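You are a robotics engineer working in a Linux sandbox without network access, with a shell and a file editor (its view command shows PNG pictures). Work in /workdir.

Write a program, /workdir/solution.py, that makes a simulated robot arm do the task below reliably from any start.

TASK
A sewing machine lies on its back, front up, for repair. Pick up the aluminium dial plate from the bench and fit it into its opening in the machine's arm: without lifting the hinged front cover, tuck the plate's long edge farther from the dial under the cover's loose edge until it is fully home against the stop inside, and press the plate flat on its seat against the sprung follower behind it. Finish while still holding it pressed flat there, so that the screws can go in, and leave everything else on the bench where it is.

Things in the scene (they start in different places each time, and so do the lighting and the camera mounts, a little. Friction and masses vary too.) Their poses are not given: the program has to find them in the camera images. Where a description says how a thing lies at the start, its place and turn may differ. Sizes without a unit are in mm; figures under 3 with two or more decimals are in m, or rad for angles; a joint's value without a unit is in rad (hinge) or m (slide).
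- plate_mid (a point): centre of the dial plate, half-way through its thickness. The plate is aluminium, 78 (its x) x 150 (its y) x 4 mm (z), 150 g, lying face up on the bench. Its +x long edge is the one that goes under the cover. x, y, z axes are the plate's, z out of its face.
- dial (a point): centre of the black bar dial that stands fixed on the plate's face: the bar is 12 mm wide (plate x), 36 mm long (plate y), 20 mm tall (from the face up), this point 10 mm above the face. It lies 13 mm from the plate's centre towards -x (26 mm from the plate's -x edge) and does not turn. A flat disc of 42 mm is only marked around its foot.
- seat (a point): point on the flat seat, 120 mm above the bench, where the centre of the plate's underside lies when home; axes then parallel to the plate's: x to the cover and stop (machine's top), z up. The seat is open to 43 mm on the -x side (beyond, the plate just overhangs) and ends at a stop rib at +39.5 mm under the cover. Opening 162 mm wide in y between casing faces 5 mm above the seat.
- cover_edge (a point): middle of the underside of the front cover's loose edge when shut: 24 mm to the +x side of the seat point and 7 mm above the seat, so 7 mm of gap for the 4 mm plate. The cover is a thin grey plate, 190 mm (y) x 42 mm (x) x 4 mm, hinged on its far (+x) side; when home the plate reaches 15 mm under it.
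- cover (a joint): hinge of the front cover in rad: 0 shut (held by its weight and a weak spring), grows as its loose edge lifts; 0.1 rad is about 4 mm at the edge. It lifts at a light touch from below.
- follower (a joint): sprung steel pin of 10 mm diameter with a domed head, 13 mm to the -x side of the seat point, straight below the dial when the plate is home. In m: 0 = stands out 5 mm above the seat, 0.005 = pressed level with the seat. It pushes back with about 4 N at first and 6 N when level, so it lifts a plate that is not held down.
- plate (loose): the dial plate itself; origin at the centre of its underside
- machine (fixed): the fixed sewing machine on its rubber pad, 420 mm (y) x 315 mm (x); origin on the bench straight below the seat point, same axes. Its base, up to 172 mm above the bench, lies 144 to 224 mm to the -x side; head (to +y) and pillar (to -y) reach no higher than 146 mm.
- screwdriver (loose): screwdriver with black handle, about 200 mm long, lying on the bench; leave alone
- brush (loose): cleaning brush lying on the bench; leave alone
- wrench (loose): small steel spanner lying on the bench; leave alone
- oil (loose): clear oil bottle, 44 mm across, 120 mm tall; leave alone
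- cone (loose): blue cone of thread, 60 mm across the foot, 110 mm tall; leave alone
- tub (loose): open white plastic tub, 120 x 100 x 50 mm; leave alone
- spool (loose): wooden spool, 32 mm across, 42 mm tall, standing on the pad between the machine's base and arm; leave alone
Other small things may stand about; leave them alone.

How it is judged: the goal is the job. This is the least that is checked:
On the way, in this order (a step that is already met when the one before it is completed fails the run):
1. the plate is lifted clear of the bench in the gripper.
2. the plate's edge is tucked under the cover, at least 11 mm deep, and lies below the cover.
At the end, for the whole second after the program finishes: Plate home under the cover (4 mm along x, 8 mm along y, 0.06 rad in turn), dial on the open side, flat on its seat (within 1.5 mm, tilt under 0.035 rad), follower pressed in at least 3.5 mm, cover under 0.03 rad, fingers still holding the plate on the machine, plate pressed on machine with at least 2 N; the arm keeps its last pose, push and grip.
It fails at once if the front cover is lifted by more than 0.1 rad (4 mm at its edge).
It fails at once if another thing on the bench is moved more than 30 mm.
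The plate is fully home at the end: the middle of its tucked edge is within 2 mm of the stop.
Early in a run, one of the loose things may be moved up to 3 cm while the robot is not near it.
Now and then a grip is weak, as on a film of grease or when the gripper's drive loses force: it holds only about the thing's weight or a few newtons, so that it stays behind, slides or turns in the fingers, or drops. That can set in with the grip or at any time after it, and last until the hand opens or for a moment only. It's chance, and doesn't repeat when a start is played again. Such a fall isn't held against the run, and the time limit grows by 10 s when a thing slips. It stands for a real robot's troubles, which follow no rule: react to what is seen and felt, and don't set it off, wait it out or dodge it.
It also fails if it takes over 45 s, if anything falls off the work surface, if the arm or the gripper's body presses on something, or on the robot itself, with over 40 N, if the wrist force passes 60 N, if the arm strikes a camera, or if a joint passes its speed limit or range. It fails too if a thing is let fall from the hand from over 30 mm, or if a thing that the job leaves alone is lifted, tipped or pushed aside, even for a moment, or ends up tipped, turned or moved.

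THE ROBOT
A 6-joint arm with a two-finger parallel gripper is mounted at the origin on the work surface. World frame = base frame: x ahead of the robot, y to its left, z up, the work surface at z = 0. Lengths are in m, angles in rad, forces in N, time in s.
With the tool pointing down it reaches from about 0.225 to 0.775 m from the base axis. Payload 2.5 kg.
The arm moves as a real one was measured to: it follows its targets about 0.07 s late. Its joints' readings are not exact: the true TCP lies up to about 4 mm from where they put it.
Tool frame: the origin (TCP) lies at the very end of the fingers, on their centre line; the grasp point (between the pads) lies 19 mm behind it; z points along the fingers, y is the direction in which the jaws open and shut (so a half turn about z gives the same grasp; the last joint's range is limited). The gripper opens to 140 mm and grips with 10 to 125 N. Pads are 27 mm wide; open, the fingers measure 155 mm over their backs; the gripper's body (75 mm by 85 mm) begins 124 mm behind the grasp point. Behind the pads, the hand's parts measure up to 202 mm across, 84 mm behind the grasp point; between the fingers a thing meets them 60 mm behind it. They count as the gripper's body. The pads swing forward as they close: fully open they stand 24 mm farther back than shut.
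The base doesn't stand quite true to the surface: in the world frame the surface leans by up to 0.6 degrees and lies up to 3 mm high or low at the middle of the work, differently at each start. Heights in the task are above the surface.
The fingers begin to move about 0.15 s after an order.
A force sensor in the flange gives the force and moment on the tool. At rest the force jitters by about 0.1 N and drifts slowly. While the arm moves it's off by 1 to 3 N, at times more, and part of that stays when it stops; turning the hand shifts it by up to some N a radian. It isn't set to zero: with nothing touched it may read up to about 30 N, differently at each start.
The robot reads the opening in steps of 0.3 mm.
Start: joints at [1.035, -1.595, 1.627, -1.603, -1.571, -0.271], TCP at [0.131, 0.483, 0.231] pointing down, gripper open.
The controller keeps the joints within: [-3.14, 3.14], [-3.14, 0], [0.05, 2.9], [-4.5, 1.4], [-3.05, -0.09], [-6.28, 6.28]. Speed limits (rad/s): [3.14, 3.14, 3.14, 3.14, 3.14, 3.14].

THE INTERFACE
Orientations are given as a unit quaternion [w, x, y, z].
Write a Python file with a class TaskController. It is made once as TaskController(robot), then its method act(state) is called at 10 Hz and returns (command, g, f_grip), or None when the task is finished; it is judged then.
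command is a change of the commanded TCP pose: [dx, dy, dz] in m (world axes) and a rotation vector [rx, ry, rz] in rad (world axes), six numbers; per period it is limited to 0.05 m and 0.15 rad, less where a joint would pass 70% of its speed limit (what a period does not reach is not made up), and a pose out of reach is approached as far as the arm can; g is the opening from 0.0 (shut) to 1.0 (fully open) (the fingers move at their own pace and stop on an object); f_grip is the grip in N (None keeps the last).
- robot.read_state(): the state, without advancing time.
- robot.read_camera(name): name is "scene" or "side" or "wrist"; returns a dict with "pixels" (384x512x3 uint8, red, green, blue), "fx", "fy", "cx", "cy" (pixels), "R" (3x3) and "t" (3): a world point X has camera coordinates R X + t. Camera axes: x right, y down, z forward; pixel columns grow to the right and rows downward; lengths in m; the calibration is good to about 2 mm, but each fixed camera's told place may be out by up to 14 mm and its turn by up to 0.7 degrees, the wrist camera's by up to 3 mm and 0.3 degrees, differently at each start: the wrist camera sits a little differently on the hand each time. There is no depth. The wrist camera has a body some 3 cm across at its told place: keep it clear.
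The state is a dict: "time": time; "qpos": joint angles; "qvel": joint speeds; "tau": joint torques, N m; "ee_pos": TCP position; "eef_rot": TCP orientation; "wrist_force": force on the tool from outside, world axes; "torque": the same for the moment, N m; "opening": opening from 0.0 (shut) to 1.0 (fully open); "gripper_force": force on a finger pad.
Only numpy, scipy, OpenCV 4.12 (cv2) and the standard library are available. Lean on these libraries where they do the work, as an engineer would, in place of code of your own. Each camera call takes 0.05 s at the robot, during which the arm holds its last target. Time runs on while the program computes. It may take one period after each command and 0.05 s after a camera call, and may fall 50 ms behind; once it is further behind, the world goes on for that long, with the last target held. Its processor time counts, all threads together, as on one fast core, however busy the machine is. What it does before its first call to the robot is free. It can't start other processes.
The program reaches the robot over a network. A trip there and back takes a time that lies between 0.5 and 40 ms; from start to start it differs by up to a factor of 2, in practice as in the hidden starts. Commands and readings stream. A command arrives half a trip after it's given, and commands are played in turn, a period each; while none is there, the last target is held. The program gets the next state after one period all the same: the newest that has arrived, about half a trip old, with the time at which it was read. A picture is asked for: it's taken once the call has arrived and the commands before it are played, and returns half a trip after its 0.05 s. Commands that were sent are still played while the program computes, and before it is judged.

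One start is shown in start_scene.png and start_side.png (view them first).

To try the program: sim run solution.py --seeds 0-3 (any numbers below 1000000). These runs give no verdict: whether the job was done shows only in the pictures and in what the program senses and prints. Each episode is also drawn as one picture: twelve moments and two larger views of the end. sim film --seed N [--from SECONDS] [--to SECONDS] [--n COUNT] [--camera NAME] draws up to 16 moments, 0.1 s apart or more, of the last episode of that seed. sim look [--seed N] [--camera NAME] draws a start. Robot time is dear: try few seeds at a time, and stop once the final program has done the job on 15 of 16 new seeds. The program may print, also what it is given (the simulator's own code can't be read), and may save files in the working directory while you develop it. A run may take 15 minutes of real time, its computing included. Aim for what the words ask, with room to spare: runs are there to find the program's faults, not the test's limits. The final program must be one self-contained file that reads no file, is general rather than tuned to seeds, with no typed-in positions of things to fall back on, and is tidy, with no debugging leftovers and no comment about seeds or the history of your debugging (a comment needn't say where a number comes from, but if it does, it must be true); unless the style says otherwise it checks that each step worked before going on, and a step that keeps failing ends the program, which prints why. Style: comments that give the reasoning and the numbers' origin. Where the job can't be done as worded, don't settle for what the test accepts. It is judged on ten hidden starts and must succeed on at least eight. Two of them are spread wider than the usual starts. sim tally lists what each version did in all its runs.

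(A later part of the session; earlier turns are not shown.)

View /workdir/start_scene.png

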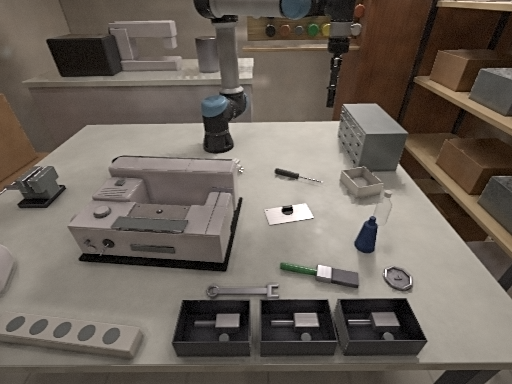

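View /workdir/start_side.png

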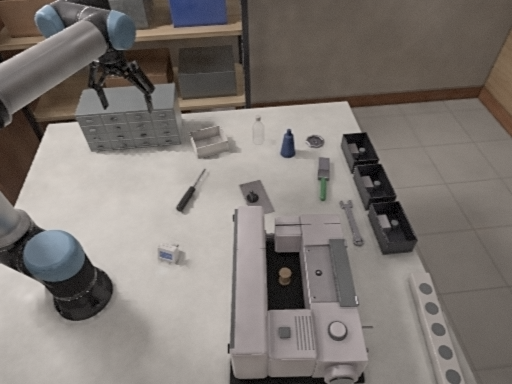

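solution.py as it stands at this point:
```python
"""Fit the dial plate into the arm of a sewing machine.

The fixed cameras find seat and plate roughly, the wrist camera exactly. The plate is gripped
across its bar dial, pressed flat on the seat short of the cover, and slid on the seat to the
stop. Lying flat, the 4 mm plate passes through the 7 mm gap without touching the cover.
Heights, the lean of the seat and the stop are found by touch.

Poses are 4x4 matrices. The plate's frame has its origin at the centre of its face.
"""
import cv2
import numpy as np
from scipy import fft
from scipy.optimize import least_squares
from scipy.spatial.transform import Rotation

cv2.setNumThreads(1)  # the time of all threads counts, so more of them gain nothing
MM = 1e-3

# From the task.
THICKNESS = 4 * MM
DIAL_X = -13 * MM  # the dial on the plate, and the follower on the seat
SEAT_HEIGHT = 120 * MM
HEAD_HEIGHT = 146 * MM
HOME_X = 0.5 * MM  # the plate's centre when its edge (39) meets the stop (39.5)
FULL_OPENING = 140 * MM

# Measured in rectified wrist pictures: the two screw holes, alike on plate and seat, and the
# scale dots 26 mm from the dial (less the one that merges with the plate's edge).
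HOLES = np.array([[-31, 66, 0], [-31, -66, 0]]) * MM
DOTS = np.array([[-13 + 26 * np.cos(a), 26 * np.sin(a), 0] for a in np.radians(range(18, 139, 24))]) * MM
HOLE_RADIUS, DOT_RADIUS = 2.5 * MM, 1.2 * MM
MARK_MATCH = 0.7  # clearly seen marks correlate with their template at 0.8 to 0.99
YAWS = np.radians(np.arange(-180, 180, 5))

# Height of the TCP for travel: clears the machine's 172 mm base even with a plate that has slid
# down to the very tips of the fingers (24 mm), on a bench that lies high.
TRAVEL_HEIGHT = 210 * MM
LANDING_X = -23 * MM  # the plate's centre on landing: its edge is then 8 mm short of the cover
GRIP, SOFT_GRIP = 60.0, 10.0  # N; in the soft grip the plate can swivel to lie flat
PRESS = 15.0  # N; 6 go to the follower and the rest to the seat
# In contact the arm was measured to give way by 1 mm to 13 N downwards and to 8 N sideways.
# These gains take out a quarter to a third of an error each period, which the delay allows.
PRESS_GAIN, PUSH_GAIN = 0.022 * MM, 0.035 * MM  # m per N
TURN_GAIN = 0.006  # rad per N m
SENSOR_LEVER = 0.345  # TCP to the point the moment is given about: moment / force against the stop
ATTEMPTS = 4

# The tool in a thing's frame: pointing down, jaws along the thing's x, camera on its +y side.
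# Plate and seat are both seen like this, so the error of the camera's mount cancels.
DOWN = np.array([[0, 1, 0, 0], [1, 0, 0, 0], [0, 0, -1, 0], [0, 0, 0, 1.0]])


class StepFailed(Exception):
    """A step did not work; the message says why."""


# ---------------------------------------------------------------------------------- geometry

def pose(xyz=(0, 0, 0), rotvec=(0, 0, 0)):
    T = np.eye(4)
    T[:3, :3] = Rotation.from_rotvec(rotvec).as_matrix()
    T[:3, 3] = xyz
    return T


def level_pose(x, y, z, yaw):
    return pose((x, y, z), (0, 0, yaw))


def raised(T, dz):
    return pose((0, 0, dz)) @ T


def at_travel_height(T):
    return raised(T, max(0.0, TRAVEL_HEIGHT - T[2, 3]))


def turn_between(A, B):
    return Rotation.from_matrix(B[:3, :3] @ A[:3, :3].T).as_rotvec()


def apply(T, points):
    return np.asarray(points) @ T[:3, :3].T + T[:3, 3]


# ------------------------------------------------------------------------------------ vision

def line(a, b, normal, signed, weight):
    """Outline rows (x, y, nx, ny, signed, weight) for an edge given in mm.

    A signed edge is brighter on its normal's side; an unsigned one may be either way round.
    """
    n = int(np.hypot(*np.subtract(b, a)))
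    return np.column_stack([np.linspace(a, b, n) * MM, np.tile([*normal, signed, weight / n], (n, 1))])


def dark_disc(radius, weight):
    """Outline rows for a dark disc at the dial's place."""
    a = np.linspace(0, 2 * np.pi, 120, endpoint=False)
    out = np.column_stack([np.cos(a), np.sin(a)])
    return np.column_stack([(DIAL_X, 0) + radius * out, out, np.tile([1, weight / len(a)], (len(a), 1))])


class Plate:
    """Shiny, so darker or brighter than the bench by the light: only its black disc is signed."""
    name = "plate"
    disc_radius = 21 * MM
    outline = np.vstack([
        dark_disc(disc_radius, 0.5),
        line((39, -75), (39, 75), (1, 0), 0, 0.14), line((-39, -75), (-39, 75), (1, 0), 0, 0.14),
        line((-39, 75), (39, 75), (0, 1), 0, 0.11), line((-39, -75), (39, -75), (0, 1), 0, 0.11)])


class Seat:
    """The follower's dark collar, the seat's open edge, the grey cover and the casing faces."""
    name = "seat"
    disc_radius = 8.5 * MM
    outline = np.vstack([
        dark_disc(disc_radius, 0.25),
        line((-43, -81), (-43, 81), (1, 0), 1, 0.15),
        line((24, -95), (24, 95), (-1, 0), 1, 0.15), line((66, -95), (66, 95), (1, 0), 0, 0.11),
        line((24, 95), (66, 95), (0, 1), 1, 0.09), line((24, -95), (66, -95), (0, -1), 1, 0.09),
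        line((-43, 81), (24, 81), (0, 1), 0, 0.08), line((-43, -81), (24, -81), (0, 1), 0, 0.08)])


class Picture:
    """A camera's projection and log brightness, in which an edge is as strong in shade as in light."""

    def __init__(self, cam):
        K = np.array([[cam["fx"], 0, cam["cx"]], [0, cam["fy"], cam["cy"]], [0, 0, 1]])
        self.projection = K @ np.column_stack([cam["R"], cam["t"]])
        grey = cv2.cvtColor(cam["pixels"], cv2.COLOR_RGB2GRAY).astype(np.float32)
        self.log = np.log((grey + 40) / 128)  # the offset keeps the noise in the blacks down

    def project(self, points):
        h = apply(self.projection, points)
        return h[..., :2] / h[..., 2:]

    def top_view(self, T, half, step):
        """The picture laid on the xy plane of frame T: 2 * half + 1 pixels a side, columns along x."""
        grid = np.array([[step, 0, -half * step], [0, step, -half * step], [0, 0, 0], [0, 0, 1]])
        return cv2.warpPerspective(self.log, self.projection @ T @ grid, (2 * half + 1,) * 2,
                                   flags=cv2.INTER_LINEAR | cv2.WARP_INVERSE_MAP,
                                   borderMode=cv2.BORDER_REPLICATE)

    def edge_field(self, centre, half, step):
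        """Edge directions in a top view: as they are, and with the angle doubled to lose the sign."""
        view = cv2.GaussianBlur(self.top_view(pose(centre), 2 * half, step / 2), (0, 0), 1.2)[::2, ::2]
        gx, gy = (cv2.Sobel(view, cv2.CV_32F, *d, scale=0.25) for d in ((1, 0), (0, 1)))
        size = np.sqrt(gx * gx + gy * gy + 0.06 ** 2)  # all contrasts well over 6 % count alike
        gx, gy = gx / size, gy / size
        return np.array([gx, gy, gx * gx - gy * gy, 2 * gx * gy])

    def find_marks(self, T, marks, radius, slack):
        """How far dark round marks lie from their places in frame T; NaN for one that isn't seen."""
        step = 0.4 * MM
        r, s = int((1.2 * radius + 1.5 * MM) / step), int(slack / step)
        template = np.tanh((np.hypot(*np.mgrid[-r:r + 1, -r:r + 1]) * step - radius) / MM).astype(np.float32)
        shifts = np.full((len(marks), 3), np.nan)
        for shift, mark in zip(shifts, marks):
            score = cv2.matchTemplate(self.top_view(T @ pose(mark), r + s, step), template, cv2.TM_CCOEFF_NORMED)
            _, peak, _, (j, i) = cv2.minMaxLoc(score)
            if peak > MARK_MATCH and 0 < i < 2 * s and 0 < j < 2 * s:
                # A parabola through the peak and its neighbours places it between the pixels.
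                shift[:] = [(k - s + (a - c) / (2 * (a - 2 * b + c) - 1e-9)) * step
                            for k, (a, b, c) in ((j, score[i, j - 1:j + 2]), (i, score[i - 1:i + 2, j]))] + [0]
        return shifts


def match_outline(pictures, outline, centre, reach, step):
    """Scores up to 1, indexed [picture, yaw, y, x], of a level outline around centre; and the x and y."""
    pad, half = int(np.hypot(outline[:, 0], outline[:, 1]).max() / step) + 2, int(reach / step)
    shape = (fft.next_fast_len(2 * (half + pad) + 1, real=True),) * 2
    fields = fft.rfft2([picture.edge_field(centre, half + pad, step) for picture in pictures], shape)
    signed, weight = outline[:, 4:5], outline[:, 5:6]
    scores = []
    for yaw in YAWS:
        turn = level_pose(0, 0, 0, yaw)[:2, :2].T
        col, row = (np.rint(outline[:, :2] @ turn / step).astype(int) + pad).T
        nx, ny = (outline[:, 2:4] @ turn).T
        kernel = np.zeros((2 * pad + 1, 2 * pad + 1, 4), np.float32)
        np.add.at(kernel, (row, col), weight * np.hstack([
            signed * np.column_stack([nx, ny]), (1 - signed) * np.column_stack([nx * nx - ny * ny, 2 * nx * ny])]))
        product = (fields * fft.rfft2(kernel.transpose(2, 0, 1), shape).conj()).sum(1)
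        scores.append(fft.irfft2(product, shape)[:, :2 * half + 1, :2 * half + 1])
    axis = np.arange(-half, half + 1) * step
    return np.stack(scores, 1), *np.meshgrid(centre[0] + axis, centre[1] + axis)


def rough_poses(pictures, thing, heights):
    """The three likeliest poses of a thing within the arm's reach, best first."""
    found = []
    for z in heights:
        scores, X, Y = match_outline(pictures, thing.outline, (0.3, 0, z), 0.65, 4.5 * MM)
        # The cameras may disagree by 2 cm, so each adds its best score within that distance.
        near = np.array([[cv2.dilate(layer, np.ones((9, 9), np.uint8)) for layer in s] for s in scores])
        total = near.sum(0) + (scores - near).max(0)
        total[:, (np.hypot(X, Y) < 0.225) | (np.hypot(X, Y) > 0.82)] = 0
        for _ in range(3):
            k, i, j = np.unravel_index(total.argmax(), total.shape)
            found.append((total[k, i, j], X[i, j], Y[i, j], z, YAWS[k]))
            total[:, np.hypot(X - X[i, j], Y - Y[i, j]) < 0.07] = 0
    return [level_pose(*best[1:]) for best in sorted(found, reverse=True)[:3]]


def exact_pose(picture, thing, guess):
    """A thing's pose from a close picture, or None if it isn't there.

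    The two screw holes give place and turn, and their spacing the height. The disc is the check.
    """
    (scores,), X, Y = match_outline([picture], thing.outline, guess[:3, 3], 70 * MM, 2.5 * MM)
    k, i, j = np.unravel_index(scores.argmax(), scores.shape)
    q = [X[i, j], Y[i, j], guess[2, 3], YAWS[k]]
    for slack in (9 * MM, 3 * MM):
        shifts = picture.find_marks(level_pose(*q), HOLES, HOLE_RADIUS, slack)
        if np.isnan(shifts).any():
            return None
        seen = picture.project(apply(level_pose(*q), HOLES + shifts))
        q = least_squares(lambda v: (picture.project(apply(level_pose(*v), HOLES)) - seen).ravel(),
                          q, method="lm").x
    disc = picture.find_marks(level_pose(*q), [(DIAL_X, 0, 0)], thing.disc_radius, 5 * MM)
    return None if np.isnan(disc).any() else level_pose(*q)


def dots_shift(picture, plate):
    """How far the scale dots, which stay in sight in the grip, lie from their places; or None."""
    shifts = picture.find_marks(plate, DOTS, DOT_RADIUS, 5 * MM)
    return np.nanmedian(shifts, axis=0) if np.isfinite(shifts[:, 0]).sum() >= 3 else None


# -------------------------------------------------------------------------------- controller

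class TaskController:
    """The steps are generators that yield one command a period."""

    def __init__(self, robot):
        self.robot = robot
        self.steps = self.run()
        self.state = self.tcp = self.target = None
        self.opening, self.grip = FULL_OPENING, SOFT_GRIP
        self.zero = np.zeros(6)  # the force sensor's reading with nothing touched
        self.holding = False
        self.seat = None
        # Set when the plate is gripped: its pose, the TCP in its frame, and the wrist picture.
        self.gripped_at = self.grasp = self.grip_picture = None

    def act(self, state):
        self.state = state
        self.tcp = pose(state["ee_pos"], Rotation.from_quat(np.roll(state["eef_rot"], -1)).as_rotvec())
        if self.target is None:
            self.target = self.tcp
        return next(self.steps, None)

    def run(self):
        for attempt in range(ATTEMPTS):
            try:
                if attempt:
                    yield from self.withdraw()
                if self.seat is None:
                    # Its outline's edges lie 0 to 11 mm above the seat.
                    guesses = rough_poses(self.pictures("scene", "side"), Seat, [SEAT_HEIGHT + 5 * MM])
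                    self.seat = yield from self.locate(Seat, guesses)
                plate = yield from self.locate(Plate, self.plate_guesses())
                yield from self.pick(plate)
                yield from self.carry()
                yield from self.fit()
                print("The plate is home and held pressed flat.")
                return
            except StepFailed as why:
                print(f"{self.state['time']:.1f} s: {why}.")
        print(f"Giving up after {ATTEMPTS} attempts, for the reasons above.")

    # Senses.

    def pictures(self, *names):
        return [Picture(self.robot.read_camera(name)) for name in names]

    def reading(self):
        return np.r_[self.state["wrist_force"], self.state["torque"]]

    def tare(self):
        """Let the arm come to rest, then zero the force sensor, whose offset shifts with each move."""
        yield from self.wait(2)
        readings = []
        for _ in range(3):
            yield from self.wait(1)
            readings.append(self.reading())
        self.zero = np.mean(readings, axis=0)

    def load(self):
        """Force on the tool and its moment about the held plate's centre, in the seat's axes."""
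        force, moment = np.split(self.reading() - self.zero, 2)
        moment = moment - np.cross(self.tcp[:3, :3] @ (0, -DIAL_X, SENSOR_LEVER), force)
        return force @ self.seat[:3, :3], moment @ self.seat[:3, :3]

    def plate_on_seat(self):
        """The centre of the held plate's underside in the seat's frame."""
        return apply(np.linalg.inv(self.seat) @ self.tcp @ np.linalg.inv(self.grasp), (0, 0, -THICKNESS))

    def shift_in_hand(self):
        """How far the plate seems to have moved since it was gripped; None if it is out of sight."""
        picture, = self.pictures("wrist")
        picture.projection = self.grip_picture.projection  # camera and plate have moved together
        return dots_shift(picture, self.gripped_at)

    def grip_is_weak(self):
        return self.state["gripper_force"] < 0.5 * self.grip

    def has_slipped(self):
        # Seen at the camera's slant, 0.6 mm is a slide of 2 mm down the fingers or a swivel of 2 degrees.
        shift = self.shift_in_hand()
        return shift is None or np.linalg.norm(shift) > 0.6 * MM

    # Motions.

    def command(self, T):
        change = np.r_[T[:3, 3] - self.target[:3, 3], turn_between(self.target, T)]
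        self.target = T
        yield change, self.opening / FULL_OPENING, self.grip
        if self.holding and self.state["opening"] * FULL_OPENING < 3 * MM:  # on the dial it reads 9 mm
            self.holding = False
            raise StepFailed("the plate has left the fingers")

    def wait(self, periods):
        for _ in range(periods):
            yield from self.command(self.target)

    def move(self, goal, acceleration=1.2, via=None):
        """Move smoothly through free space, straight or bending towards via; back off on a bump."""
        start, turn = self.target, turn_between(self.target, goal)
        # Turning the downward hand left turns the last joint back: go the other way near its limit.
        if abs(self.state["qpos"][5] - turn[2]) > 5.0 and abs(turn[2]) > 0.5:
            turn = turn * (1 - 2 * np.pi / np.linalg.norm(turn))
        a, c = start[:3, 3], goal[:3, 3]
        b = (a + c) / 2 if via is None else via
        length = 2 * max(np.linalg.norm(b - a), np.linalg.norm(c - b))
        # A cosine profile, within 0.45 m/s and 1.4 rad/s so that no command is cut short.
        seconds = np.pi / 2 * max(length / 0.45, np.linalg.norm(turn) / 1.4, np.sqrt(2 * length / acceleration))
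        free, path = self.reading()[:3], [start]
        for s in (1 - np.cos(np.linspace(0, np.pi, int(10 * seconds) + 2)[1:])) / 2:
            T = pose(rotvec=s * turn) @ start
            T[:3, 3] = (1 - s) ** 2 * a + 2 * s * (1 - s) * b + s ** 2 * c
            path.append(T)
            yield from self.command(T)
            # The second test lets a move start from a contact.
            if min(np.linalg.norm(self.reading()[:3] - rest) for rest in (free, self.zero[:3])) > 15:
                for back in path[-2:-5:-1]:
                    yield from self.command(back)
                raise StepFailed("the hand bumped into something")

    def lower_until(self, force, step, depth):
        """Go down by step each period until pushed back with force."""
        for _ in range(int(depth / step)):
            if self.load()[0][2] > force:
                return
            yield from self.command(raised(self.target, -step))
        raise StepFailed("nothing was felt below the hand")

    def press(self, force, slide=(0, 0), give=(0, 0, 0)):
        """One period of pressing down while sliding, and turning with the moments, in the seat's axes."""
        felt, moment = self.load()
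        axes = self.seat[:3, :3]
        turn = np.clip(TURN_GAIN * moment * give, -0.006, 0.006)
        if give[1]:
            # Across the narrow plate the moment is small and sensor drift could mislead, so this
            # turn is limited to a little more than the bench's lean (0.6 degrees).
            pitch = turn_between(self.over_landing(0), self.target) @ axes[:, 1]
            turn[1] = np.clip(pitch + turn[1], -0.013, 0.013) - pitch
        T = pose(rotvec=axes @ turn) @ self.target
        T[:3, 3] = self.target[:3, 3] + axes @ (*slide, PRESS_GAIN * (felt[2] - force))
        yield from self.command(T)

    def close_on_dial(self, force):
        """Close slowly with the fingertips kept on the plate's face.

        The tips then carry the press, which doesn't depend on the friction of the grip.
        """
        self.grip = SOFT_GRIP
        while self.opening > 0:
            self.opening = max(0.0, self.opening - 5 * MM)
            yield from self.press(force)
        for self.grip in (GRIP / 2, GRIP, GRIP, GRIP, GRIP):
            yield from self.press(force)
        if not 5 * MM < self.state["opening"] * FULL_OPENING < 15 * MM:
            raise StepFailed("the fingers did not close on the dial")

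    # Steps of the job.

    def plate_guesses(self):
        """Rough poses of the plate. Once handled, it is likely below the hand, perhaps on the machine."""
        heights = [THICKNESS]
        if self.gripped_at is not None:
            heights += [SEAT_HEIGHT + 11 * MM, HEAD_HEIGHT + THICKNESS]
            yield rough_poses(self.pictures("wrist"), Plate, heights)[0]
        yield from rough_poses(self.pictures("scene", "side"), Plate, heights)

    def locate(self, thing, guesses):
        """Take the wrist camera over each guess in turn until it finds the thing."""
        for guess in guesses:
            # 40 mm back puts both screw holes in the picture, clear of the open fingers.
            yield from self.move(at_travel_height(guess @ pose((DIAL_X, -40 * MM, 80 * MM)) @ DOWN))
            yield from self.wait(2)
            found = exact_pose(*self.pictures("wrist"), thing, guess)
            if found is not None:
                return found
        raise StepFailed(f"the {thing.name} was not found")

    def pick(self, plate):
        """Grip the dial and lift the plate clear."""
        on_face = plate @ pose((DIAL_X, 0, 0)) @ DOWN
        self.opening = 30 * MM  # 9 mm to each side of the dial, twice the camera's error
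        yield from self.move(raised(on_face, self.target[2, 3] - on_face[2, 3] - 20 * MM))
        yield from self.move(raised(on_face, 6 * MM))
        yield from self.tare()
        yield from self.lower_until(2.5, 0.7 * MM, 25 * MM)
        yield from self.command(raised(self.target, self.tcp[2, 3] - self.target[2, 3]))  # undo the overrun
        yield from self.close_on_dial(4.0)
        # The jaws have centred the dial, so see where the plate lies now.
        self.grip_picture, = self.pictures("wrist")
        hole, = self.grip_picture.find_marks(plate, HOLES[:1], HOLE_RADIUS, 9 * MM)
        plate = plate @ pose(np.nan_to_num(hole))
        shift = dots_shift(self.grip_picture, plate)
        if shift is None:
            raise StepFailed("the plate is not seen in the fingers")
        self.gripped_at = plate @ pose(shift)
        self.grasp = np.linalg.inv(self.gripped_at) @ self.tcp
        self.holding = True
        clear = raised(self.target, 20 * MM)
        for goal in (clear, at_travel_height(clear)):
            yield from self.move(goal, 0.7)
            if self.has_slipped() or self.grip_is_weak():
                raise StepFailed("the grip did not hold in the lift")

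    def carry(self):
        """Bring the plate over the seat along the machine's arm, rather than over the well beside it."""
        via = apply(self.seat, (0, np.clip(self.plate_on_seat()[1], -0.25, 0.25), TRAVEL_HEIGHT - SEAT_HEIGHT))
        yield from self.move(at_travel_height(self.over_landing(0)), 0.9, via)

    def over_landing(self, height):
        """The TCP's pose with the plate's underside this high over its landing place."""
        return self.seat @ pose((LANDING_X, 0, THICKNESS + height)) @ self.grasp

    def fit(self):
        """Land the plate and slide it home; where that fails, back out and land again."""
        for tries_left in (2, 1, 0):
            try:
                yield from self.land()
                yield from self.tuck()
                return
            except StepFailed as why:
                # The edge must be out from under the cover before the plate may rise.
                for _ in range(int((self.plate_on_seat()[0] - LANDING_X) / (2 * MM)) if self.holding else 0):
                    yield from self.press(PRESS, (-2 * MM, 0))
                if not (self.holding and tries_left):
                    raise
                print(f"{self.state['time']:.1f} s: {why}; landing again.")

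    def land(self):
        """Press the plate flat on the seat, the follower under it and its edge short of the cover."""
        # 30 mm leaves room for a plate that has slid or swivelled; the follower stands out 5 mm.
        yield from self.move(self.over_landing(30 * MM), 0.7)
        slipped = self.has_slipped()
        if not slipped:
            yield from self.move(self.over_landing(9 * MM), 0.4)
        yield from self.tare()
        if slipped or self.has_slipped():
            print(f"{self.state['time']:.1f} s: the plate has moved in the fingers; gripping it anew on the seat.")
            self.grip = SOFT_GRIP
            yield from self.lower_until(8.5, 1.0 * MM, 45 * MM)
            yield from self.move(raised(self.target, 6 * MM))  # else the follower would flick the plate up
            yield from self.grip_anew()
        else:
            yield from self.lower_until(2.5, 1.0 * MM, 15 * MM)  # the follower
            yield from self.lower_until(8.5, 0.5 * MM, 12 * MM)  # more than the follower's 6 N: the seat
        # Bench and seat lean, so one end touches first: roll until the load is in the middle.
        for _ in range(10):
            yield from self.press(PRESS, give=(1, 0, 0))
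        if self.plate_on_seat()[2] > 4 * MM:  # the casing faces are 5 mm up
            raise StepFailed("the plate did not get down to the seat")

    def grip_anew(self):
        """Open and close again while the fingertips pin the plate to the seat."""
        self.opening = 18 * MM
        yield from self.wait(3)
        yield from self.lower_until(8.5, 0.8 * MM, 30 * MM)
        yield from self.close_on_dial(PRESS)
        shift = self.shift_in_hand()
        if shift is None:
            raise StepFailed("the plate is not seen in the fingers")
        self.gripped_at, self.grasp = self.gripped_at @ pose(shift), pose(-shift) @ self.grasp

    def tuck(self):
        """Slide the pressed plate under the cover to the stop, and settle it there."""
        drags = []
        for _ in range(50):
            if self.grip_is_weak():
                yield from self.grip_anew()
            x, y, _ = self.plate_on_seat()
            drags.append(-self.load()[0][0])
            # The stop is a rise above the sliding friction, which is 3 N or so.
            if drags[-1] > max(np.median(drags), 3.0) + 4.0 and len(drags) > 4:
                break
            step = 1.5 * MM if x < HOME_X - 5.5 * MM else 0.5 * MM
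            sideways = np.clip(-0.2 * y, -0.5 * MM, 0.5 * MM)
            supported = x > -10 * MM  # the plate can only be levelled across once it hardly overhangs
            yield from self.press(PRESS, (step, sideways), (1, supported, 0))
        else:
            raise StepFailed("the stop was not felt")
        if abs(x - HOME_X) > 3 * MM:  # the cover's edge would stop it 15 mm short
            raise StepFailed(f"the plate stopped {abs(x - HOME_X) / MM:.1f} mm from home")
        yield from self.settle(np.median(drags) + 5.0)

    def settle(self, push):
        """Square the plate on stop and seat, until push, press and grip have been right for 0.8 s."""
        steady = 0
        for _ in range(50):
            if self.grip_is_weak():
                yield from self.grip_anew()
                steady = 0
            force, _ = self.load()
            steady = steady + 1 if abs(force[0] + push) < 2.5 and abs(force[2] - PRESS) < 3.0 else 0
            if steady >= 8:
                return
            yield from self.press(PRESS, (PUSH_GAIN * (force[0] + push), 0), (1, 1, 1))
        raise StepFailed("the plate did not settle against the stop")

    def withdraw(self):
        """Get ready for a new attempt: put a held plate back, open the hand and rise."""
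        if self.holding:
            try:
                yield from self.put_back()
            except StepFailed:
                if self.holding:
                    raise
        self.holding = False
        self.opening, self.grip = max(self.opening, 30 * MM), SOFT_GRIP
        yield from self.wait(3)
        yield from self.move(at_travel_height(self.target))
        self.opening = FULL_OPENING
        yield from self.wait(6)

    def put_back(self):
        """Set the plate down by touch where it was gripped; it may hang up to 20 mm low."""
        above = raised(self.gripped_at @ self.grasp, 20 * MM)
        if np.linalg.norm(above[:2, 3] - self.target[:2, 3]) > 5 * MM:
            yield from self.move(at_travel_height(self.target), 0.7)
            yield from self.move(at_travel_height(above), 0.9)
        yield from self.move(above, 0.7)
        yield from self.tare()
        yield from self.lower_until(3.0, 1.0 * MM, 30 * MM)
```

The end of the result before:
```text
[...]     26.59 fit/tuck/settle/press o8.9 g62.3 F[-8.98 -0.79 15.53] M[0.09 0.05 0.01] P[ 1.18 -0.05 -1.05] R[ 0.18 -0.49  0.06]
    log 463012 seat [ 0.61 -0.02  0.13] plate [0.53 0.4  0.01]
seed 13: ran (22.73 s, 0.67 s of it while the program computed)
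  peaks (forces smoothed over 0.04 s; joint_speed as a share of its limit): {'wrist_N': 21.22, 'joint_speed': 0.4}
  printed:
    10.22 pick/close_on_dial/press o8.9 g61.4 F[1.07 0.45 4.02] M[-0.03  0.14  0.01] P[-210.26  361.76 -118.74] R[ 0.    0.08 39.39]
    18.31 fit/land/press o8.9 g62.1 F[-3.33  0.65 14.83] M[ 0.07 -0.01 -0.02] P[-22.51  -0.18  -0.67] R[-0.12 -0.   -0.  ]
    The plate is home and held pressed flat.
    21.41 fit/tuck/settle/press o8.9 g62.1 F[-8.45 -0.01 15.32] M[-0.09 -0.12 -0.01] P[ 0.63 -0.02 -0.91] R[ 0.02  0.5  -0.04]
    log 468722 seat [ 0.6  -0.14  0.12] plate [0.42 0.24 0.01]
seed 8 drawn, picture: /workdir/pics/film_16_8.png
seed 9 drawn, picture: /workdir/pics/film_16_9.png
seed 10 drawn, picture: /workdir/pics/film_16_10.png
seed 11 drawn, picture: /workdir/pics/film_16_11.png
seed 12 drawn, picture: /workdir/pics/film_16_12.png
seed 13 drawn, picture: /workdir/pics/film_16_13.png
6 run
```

```bash
cd /workdir; ph(){ awk '{if($2!=p){printf "%s %s | ", $1,$2};p=$2}END{print ""}' $1; }; ph data/log_468228.txt; echo; ph data/log_463012.txt; echo; ph data/log_492018.txt; awk '$1>10.2 && $1<12.2' data/log_468228.txt | cut -c1-100; cat > t3.py <<'E'
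from solution import *
import pickle
np.set_printoptions(precision=3,suppress=True,linewidth=200)
C=pickle.load(open('data/c_463012.pkl','rb'))
print([(round(t,1),n) for t,n,_ in C])
cv2.imwrite('a.png',np.vstack([np.hstack([c[2]['pixels'][...,::-1] for c in C[i:i+3]]) for i in (0,3)]))
for T in rough_poses([Picture(C[i][2]) for i in (3,4)],Plate,[.004]): print(T[:3,3])
E
python3 t3.py
```

View /workdir/a.png

```text
0.00 None | 0.88 locate/move | 3.88 locate | 4.59 locate/move | 7.09 locate | 7.38 pick/move | 8.78 pick/tare | 9.28 pick/lower_until | 10.18 pick | 10.28 pick/close_on_dial/press | 11.46 pick/move | 11.94 withdraw/put_back/move | 12.04 withdraw/put_back/tare | 12.54 withdraw/put_back/lower_until | 14.34 withdraw | 14.64 withdraw/move | 15.64 withdraw | 16.98 locate/move | 17.38 locate | 17.66 pick/move | 19.06 pick/tare | 19.56 pick/lower_until | 20.56 pick | 20.66 pick/close_on_dial/press | 21.84 pick/move | 23.61 carry/move | 27.01 fit/land/move | 28.39 fit/land/tare | 28.98 fit/land/lower_until | 30.57 fit/land/press | 31.57 fit/tuck/press | 33.77 fit/tuck/settle/press | 

0.00 None | 0.84 locate/move | 3.44 locate | 4.13 locate/move | 7.63 locate | 7.92 locate/move | 10.42 locate | 10.70 pick/move | 12.10 pick/tare | 12.60 pick/lower_until | 14.00 pick | 14.10 pick/close_on_dial/press | 15.28 pick/move | 17.03 carry/move | 18.83 fit/land/move | 20.22 fit/land/tare | 20.79 fit/land/lower_until | 22.39 fit/land/press | 23.39 fit/tuck/press | 25.69 fit/tuck/settle/press | 

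0.00 None | 0.85 locate/move | 3.75 locate | 4.58 locate/move | 6.67 locate | 6.95 locate/move | 7.75 locate | 8.03 pick/move | 9.43 pick/tare | 9.93 pick/lower_until | 10.72 pick | 10.82 pick/close_on_dial/press | 12.00 pick/move | 13.76 carry/move | 15.76 fit/land/move | 17.13 fit/land/tare | 17.72 fit/land/lower_until | 19.22 fit/land/press | 20.22 fit/tuck/press | 22.52 fit/tuck/settle/press | 
10.28 pick/close_on_dial/press o30.1 g0.1 F[0.23 0.15 0.36] M[-0.03  0.07 -0.  ]
10.38 pick/close_on_dial/press o27.8 g5.9 F[-2.89 -3.27  9.7 ] M[-0.08 -0.07  0.01]
10.47 pick/close_on_dial/press o22.8 g4.1 F[-2.46 -2.45  7.65] M[-0.16 -0.1  -0.  ]
10.57 pick/close_on_dial/press o17.7 g8.3 F[-1.51 -1.47  6.51] M[ 0.77 -0.83 -0.  ]
10.68 pick/close_on_dial/press o12.7 g0.3 F[1.55 2.15 2.03] M[-0.51  0.37 -0.01]
10.78 pick/close_on_dial/press o11.4 g11.6 F[-0.15  0.19  3.24] M[-0.18  0.01 -0.01]
10.88 pick/close_on_dial/press o10.4 g31.9 F[-0.02  0.07  4.17] M[-0.12  0.1  -0.01]
10.97 pick/close_on_dial/press o8.9 g61.5 F[ 0.03 -0.04  5.36] M[-0.05  0.12  0.  ]
11.07 pick/close_on_dial/press o8.9 g61.5 F[0.38 0.34 5.77] M[-0.19  0.22 -0.01]
11.18 pick/close_on_dial/press o9.9 g45.2 F[ 0.54  0.74 -0.12] M[-0.17  0.09 -0.  ]
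11.28 pick/close_on_dial/press o11.4 g15.4 F[0.19 0.03 3.23] M[-0.07  0.1  -0.  ] P[-225.9   679.85 
11.46 pick/move o11.4 g12.5 F[ 0.39  0.4  -1.56] M[-0.11  0.11 -0.  ] P[-226.05  679.7  -123.17] R[-
11.56 pick/move o11.4 g11.7 F[ 0.04  0.14 -2.23] M[-0.01 -0.02 -0.01] P[-226.28  679.46 -120.31] R[-
11.66 pick/move o8.3 g65.4 F[ 0.13  0.08 -2.55] M[-0.02  0.03 -0.01] P[-226.24  679.49 -113.65] R[-0
11.76 pick/move o8.3 g65.4 F[ 0.85  0.39 -0.89] M[-0.13  0.28  0.  ] P[-226.1   679.66 -106.99] R[ 0
11.94 withdraw/put_back/move o8.3 g65.4 F[ 0.19  0.49 -2.21] M[-0.17  0.05 -0.01] P[-226.1   679.65 
12.04 withdraw/put_back/tare o8.3 g65.4 F[ 0.05  0.48 -2.29] M[-0.15 -0.   -0.01] P[-226.01  679.73 
12.14 withdraw/put_back/tare o8.3 g65.4 F[ 0.42  0.22 -2.11] M[-0.08  0.13  0.  ] P[-225.99  679.74 
[(0.0, 'scene'), (0.0, 'side'), (3.5, 'wrist'), (3.5, 'scene'), (3.5, 'side'), (7.7, 'wrist'), (10.5, 'wrist'), (15.1, 'wrist'), (15.6, 'wrist'), (16.9, 'wrist'), (19.4, 'wrist'), (20.6, 'wrist')]
[0.534 0.023 0.004]
[0.538 0.396 0.004]
[0.196 0.266 0.004]
```

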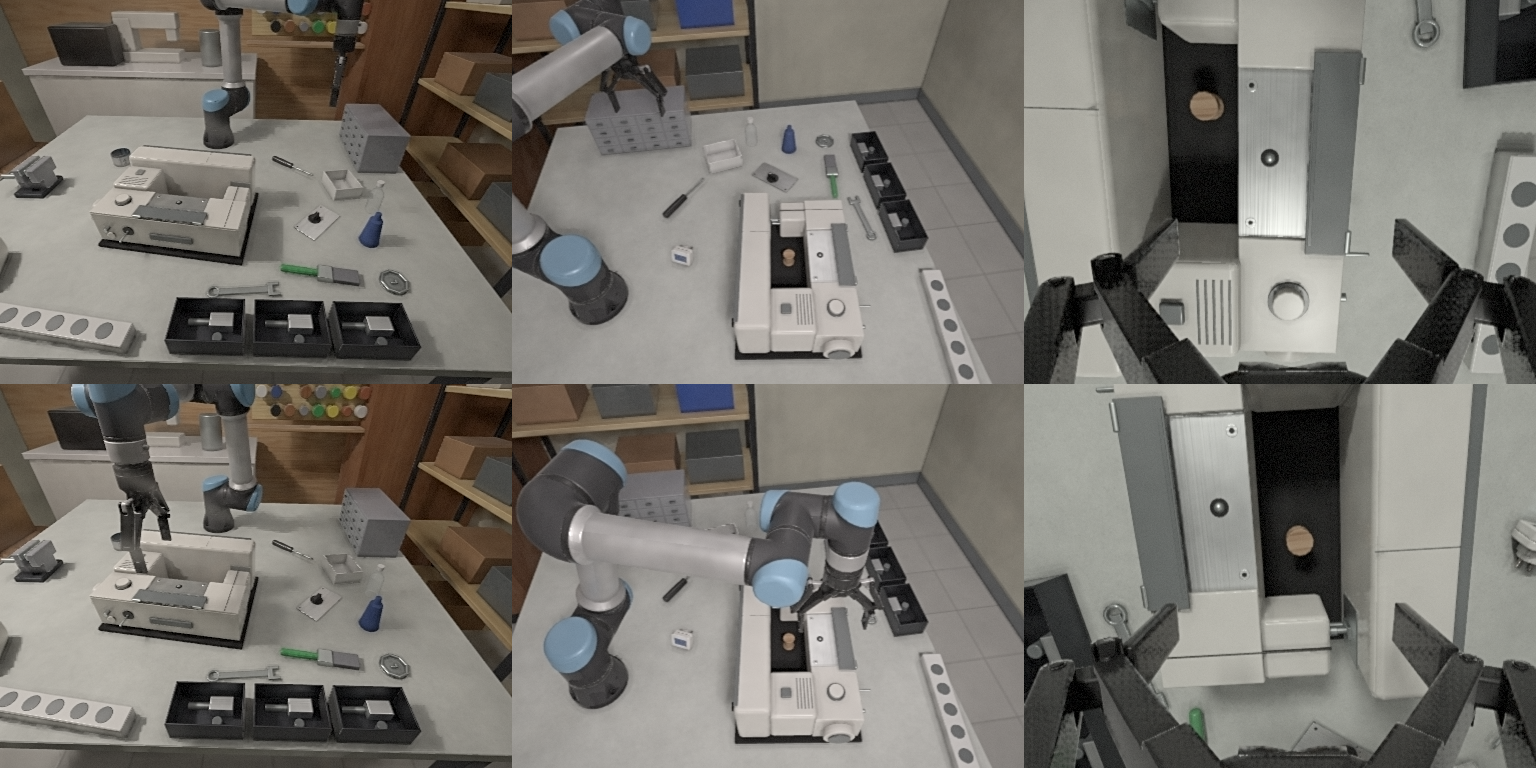

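```bash
cd /workdir; python3 - <<'E'
s=open('solution.py').read()
def rep(a,b):
    global s
    assert s.count(a)==1,a
    s=s.replace(a,b)
rep('''                if self.seat is None:
                    # Its outline's edges lie 0 to 11 mm above the seat.
                    guesses = rough_poses(self.pictures("scene", "side"), Seat, [SEAT_HEIGHT + 5 * MM])
                    self.seat = yield from self.locate(Seat, guesses)
                plate = yield from self.locate(Plate, self.plate_guesses())
''','''                plate = yield from self.find_seat_and_plate()
''')
a=s.index('    def plate_guesses');b=s.index('    def locate')
s=s[:a]+'''    def find_seat_and_plate(self):
        """Find the seat, unless it is known, and return the plate's pose."""
        heights = [THICKNESS]
        if self.gripped_at is not None:
            # A plate that was put back or has dropped lies below the hand, perhaps on the machine.
            heights += [SEAT_HEIGHT + 11 * MM, HEAD_HEIGHT + THICKNESS]
            plate = yield from self.locate(Plate, rough_poses(self.pictures("wrist"), Plate, heights)[:1])
            if plate is not None:
                return plate
        yield from self.move(self.start)  # from there the arm hides nothing from the fixed cameras
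        overview = self.pictures("scene", "side")
        if self.seat is None:
            # The edges of its outline lie 0 to 11 mm above the seat.
            self.seat = yield from self.locate(Seat, rough_poses(overview, Seat, [SEAT_HEIGHT + 5 * MM]))
        if self.seat is None:
            raise StepFailed("the seat was not found")
        plate = yield from self.locate(Plate, rough_poses(overview, Plate, heights))
        if plate is None:
            raise StepFailed("the plate was not found lying face up")
        return plate

'''+s[b:]
rep('''        raise StepFailed(f"the {thing.name} was not found")
''','''        return None
''')
rep('until it finds the thing."""','until it finds the thing; else None."""')
rep('    name = "plate"\n','');rep('    name = "seat"\n','')
rep('self.state = self.tcp = self.target = None','self.state = self.tcp = self.target = self.start = None')
rep('            self.target = self.tcp\n','            self.target = self.start = self.tcp\n')
rep('''    def move(self, goal, acceleration=1.2, via=None):
        """Move smoothly through free space, straight or bending towards via; back off on a bump."""
''','''    def move(self, goal, acceleration=1.2, via=None, stop_if=None):
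        """Move smoothly through free space, straight or bending towards via; back off on a bump."""
''')
rep('''            # The second test lets''','''            if stop_if and stop_if():
                return
            # The second test lets''')
rep('''            # The second test lets a move start from a contact.''','''            # A bump differs from both, since the move may have started in a contact.''')
rep('''        clear = raised(self.target, 20 * MM)
        for goal in (clear, at_travel_height(clear)):
            yield from self.move(goal, 0.7)
            if self.has_slipped() or self.grip_is_weak():
''','''        closed = self.state["opening"]

        def failing():
            # The fingers were seen to close by 0.6 mm as the dial slid about 3 mm towards their tips.
            return self.grip_is_weak() or (closed - self.state["opening"]) * FULL_OPENING > 0.5 * MM

        clear = raised(self.target, 20 * MM)
        for goal in (clear, at_travel_height(clear)):
            yield from self.move(goal, 0.7, stop_if=failing)
            if failing() or self.has_slipped():
''')
open('solution.py','w').write(s)
E
cat > inj.py <<'E'
Dbg=TaskController
class TaskController(Dbg):
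    n=None
    def act(s,st):
        out=super().act(st)
        if out is None: return out
        if s.n is None and s.last.startswith(PHASE) and COND(s.plate_on_seat()): s.n=N
        if s.n: s.n-=1;print('  inject',s.L[-1]);return out[0],OPEN/140,10
        return out
E
cat > inj.sh <<'E'
(cat solution.py dbg_tail.py inj.py; echo "PHASE='$2';COND=lambda p:$3;N=$4;OPEN=$5") > dbg.py; sim run dbg.py --seeds $1
E
sh inj.sh 13 carry 'p[1]<.33' 4 12.5; sh inj.sh 8 carry 'p[1]<.22' 4 12.5;  sh inj.sh 10 carry 'p[1]<.03' 4 12.5
```

```text
seed 13: stopped at 45.00 s: out of time (45.0 s, 2.22 s of it while the program computed)
  peaks (forces smoothed over 0.04 s; joint_speed as a share of its limit): {'wrist_N': 19.05, 'joint_speed': 0.4}
  printed:
    10.48 pick/close_on_dial/press o8.9 g61.4 F[1.45 0.46 3.93] M[-0.05  0.28  0.01] P[-210.01  361.75 -119.4 ] R[ 0.    0.08 39.5 ]
      inject 12.93 carry/move o8.9 g60.8 F[-0.12  0.97 -1.2 ] M[-0.24  0.01 -0.06] P[-134.49  315.89   86.48] R[ 0.    0.05 26.5 ]
      inject 13.03 carry/move o8.9 g60.8 F[-0.54 -0.18 -1.11] M[ 0.15 -0.17 -0.06] P[-110.43  295.55   86.41] R[ 0.    0.05 23.18]
      grip 13.12 carry/move o11.6 g7.8 F[ 0.77  0.57 -0.77] M[-0.13  0.29 -0.08] P[-87.13 271.38  86.37] R[ 0.    0.04 19.75]
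      inject 13.12 carry/move o11.6 g7.8 F[ 0.77  0.57 -0.77] M[-0.13  0.29 -0.08] P[-87.13 271.38  86.37] R[ 0.    0.04 19.75]
      inject 13.22 carry/move o12.4 g0.0 F[-0.15  1.28  0.09] M[-0.4  -0.08 -0.11] P[-65.99 243.67  86.46] R[ 0.    0.03 16.32]
    13.6 s: the plate has left the fingers.
    20.94 pick/close_on_dial/press o8.9 g64.1 F[0.08 0.91 4.62] M[-0.09  0.24 -0.11] P[ -47.53  264.17 -111.55] R[-0.02  0.07 -0.43]
    27.9 s: the plate did not get down to the seat; landing again.
    27.93 fit/land/press o8.9 g63.6 F[-1.19  0.35  9.54] M[0.11 0.03 0.06] P[-22.67  -0.04   5.17] R[ 1.36  0.   -0.  ]
    31.1 s: the plate did not get down to the seat; landing again.
    31.09 fit/land/press o8.9 g63.6 F[-0.97 -0.46  8.88] M[0.38 0.1  0.06] P[-22.68  -0.05   5.01] R[ 1.46 -0.   -0.  ]
    34.3 s: the plate did not get down to the seat.
    34.34 fit/land/press o8.9 g63.6 F[-1.04  0.17  9.11] M[ 0.2  -0.14  0.03] P[-22.57  -0.05   4.81] R[ 1.72 -0.    0.  ]
seed 13 drawn, picture: /workdir/pics/film_17_13.png
1 run
seed 8: ran (31.52 s, 1.76 s of it while the program computed)
  peaks (forces smoothed over 0.04 s; joint_speed as a share of its limit): {'wrist_N': 19.08, 'joint_speed': 0.42}
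  printed:
    10.90 pick/close_on_dial/press o8.9 g62.3 F[1.37 0.09 4.37] M[-0.13  0.06  0.01] P[-140.04  378.28 -121.52] R[ 0.08  0.07 96.27]
      inject 13.80 carry/move o8.9 g60.9 F[-0.65 -1.52 -1.51] M[ 0.52 -0.22 -0.01] P[-28.83 202.88  85.39] R[ 0.02  0.02 28.8 ]
      inject 13.90 carry/move o8.9 g60.9 F[-1.76 -1.47 -1.44] M[ 0.48 -0.59 -0.02] P[-22.22 169.83  85.36] R[ 0.02  0.02 21.81]
      grip 14.00 carry/move o12.1 g0.4 F[-2.78 -2.31 -0.32] M[ 0.78 -0.89 -0.02] P[-18.22 136.59  85.32] R[ 0.01  0.01 15.53]
      inject 14.00 carry/move o12.1 g0.4 F[-2.78 -2.31 -0.32] M[ 0.78 -0.89 -0.02] P[-18.22 136.59  85.32] R[ 0.01  0.01 15.53]
      inject 14.10 carry/move o12.4 g0.0 F[-4.48 -1.79 -0.72] M[ 0.55 -1.49 -0.04] P[-16.45 104.39  85.41] R[ 0.01  0.01 10.15]
    14.5 s: the plate has left the fingers.
    20.67 pick/close_on_dial/press o8.6 g63.9 F[-2.26  0.19  6.99] M[ 0.08 -0.5  -0.02] P[-16.77  95.3    4.61] R[ 0.06  0.08 19.44]
    27.21 fit/land/press o8.6 g63.6 F[-2.33  0.42 10.29] M[0.32 0.11 0.09] P[-22.81  -0.11  -1.21] R[ 1.11 -0.    0.  ]
    The plate is home and held pressed flat.
    30.21 fit/tuck/settle/press o8.6 g64.3 F[-8.82  0.49 15.03] M[-0.04  0.23  0.01] P[ 0.9   0.03 -1.46] R[1.55 0.74 0.13]
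    log 483890 seat [ 0.62 -0.16  0.12] plate [ 0.59 -0.07  0.13]
seed 8 drawn, picture: /workdir/pics/film_18_8.png
1 run
seed 10: stopped at 45.00 s: out of time (45.0 s, 4.15 s of it while the program computed)
  peaks (forces smoothed over 0.04 s; joint_speed as a share of its limit): {'wrist_N': 18.65, 'joint_speed': 0.61}
  printed:
    10.22 pick/close_on_dial/press o8.9 g61.2 F[1.15 0.4  4.24] M[-0.03  0.24  0.  ] P[-208.96  431.96 -118.75] R[-0.02  0.08 24.78]
      inject 13.84 carry/move o8.9 g60.6 F[ 0.77 -0.66 -2.46] M[ 0.02  0.29 -0.03] P[-20.23  25.26  85.24] R[-0.    0.    0.15]
      inject 13.94 carry/move o8.9 g60.6 F[-0.27  0.07 -1.67] M[-0.24 -0.04 -0.04] P[-21.65  11.13  85.36] R[ 0.  0. -0.]
      grip 14.04 carry/move o11.6 g7.8 F[-0.46 -0.45 -1.67] M[-0.07 -0.06 -0.03] P[-22.7    2.85  85.4 ] R[ 0.  0. -0.]
      inject 14.04 carry/move o11.6 g7.8 F[-0.46 -0.45 -1.67] M[-0.07 -0.06 -0.03] P[-22.7    2.85  85.4 ] R[ 0.  0. -0.]
      inject 14.14 fit/land/move o12.4 g0.0 F[0.18 0.07 0.34] M[-0.16  0.13 -0.03] P[-22.92  -0.01  85.06] R[ 0.  0. -0.]
    14.5 s: the plate has left the fingers.
    35.0 s: the plate was not found lying face up.
seed 10 drawn, picture: /workdir/pics/film_19_10.png
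1 run
```

View /workdir/pics/film_19_10.png

```bash
cd /workdir; sim film --seed 10 --from 14.0 --to 18.4 --n 12 --camera wrist; cp $(ls -t pics/part* | head -1) a.png;  sim film --seed 13 --from 15 --to 28 --n 8 --camera wrist; cp $(ls -t pics/part* | head -1) b.png
```

View /workdir/a.png

View /workdir/b.png

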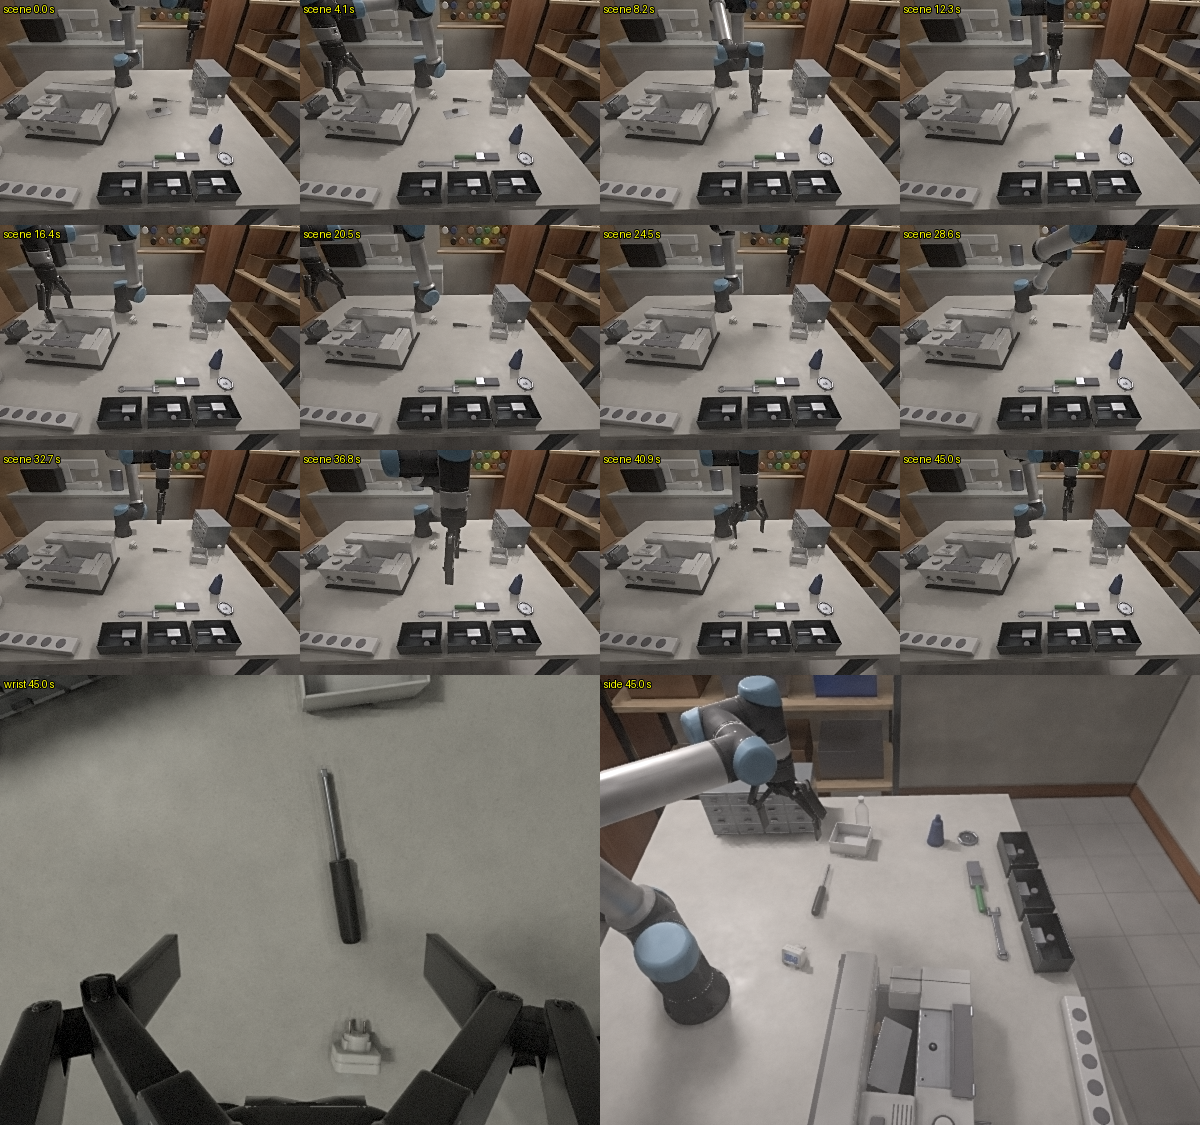

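```text
picture: /workdir/pics/part_2_10.png
picture: /workdir/pics/part_3_13.png
```

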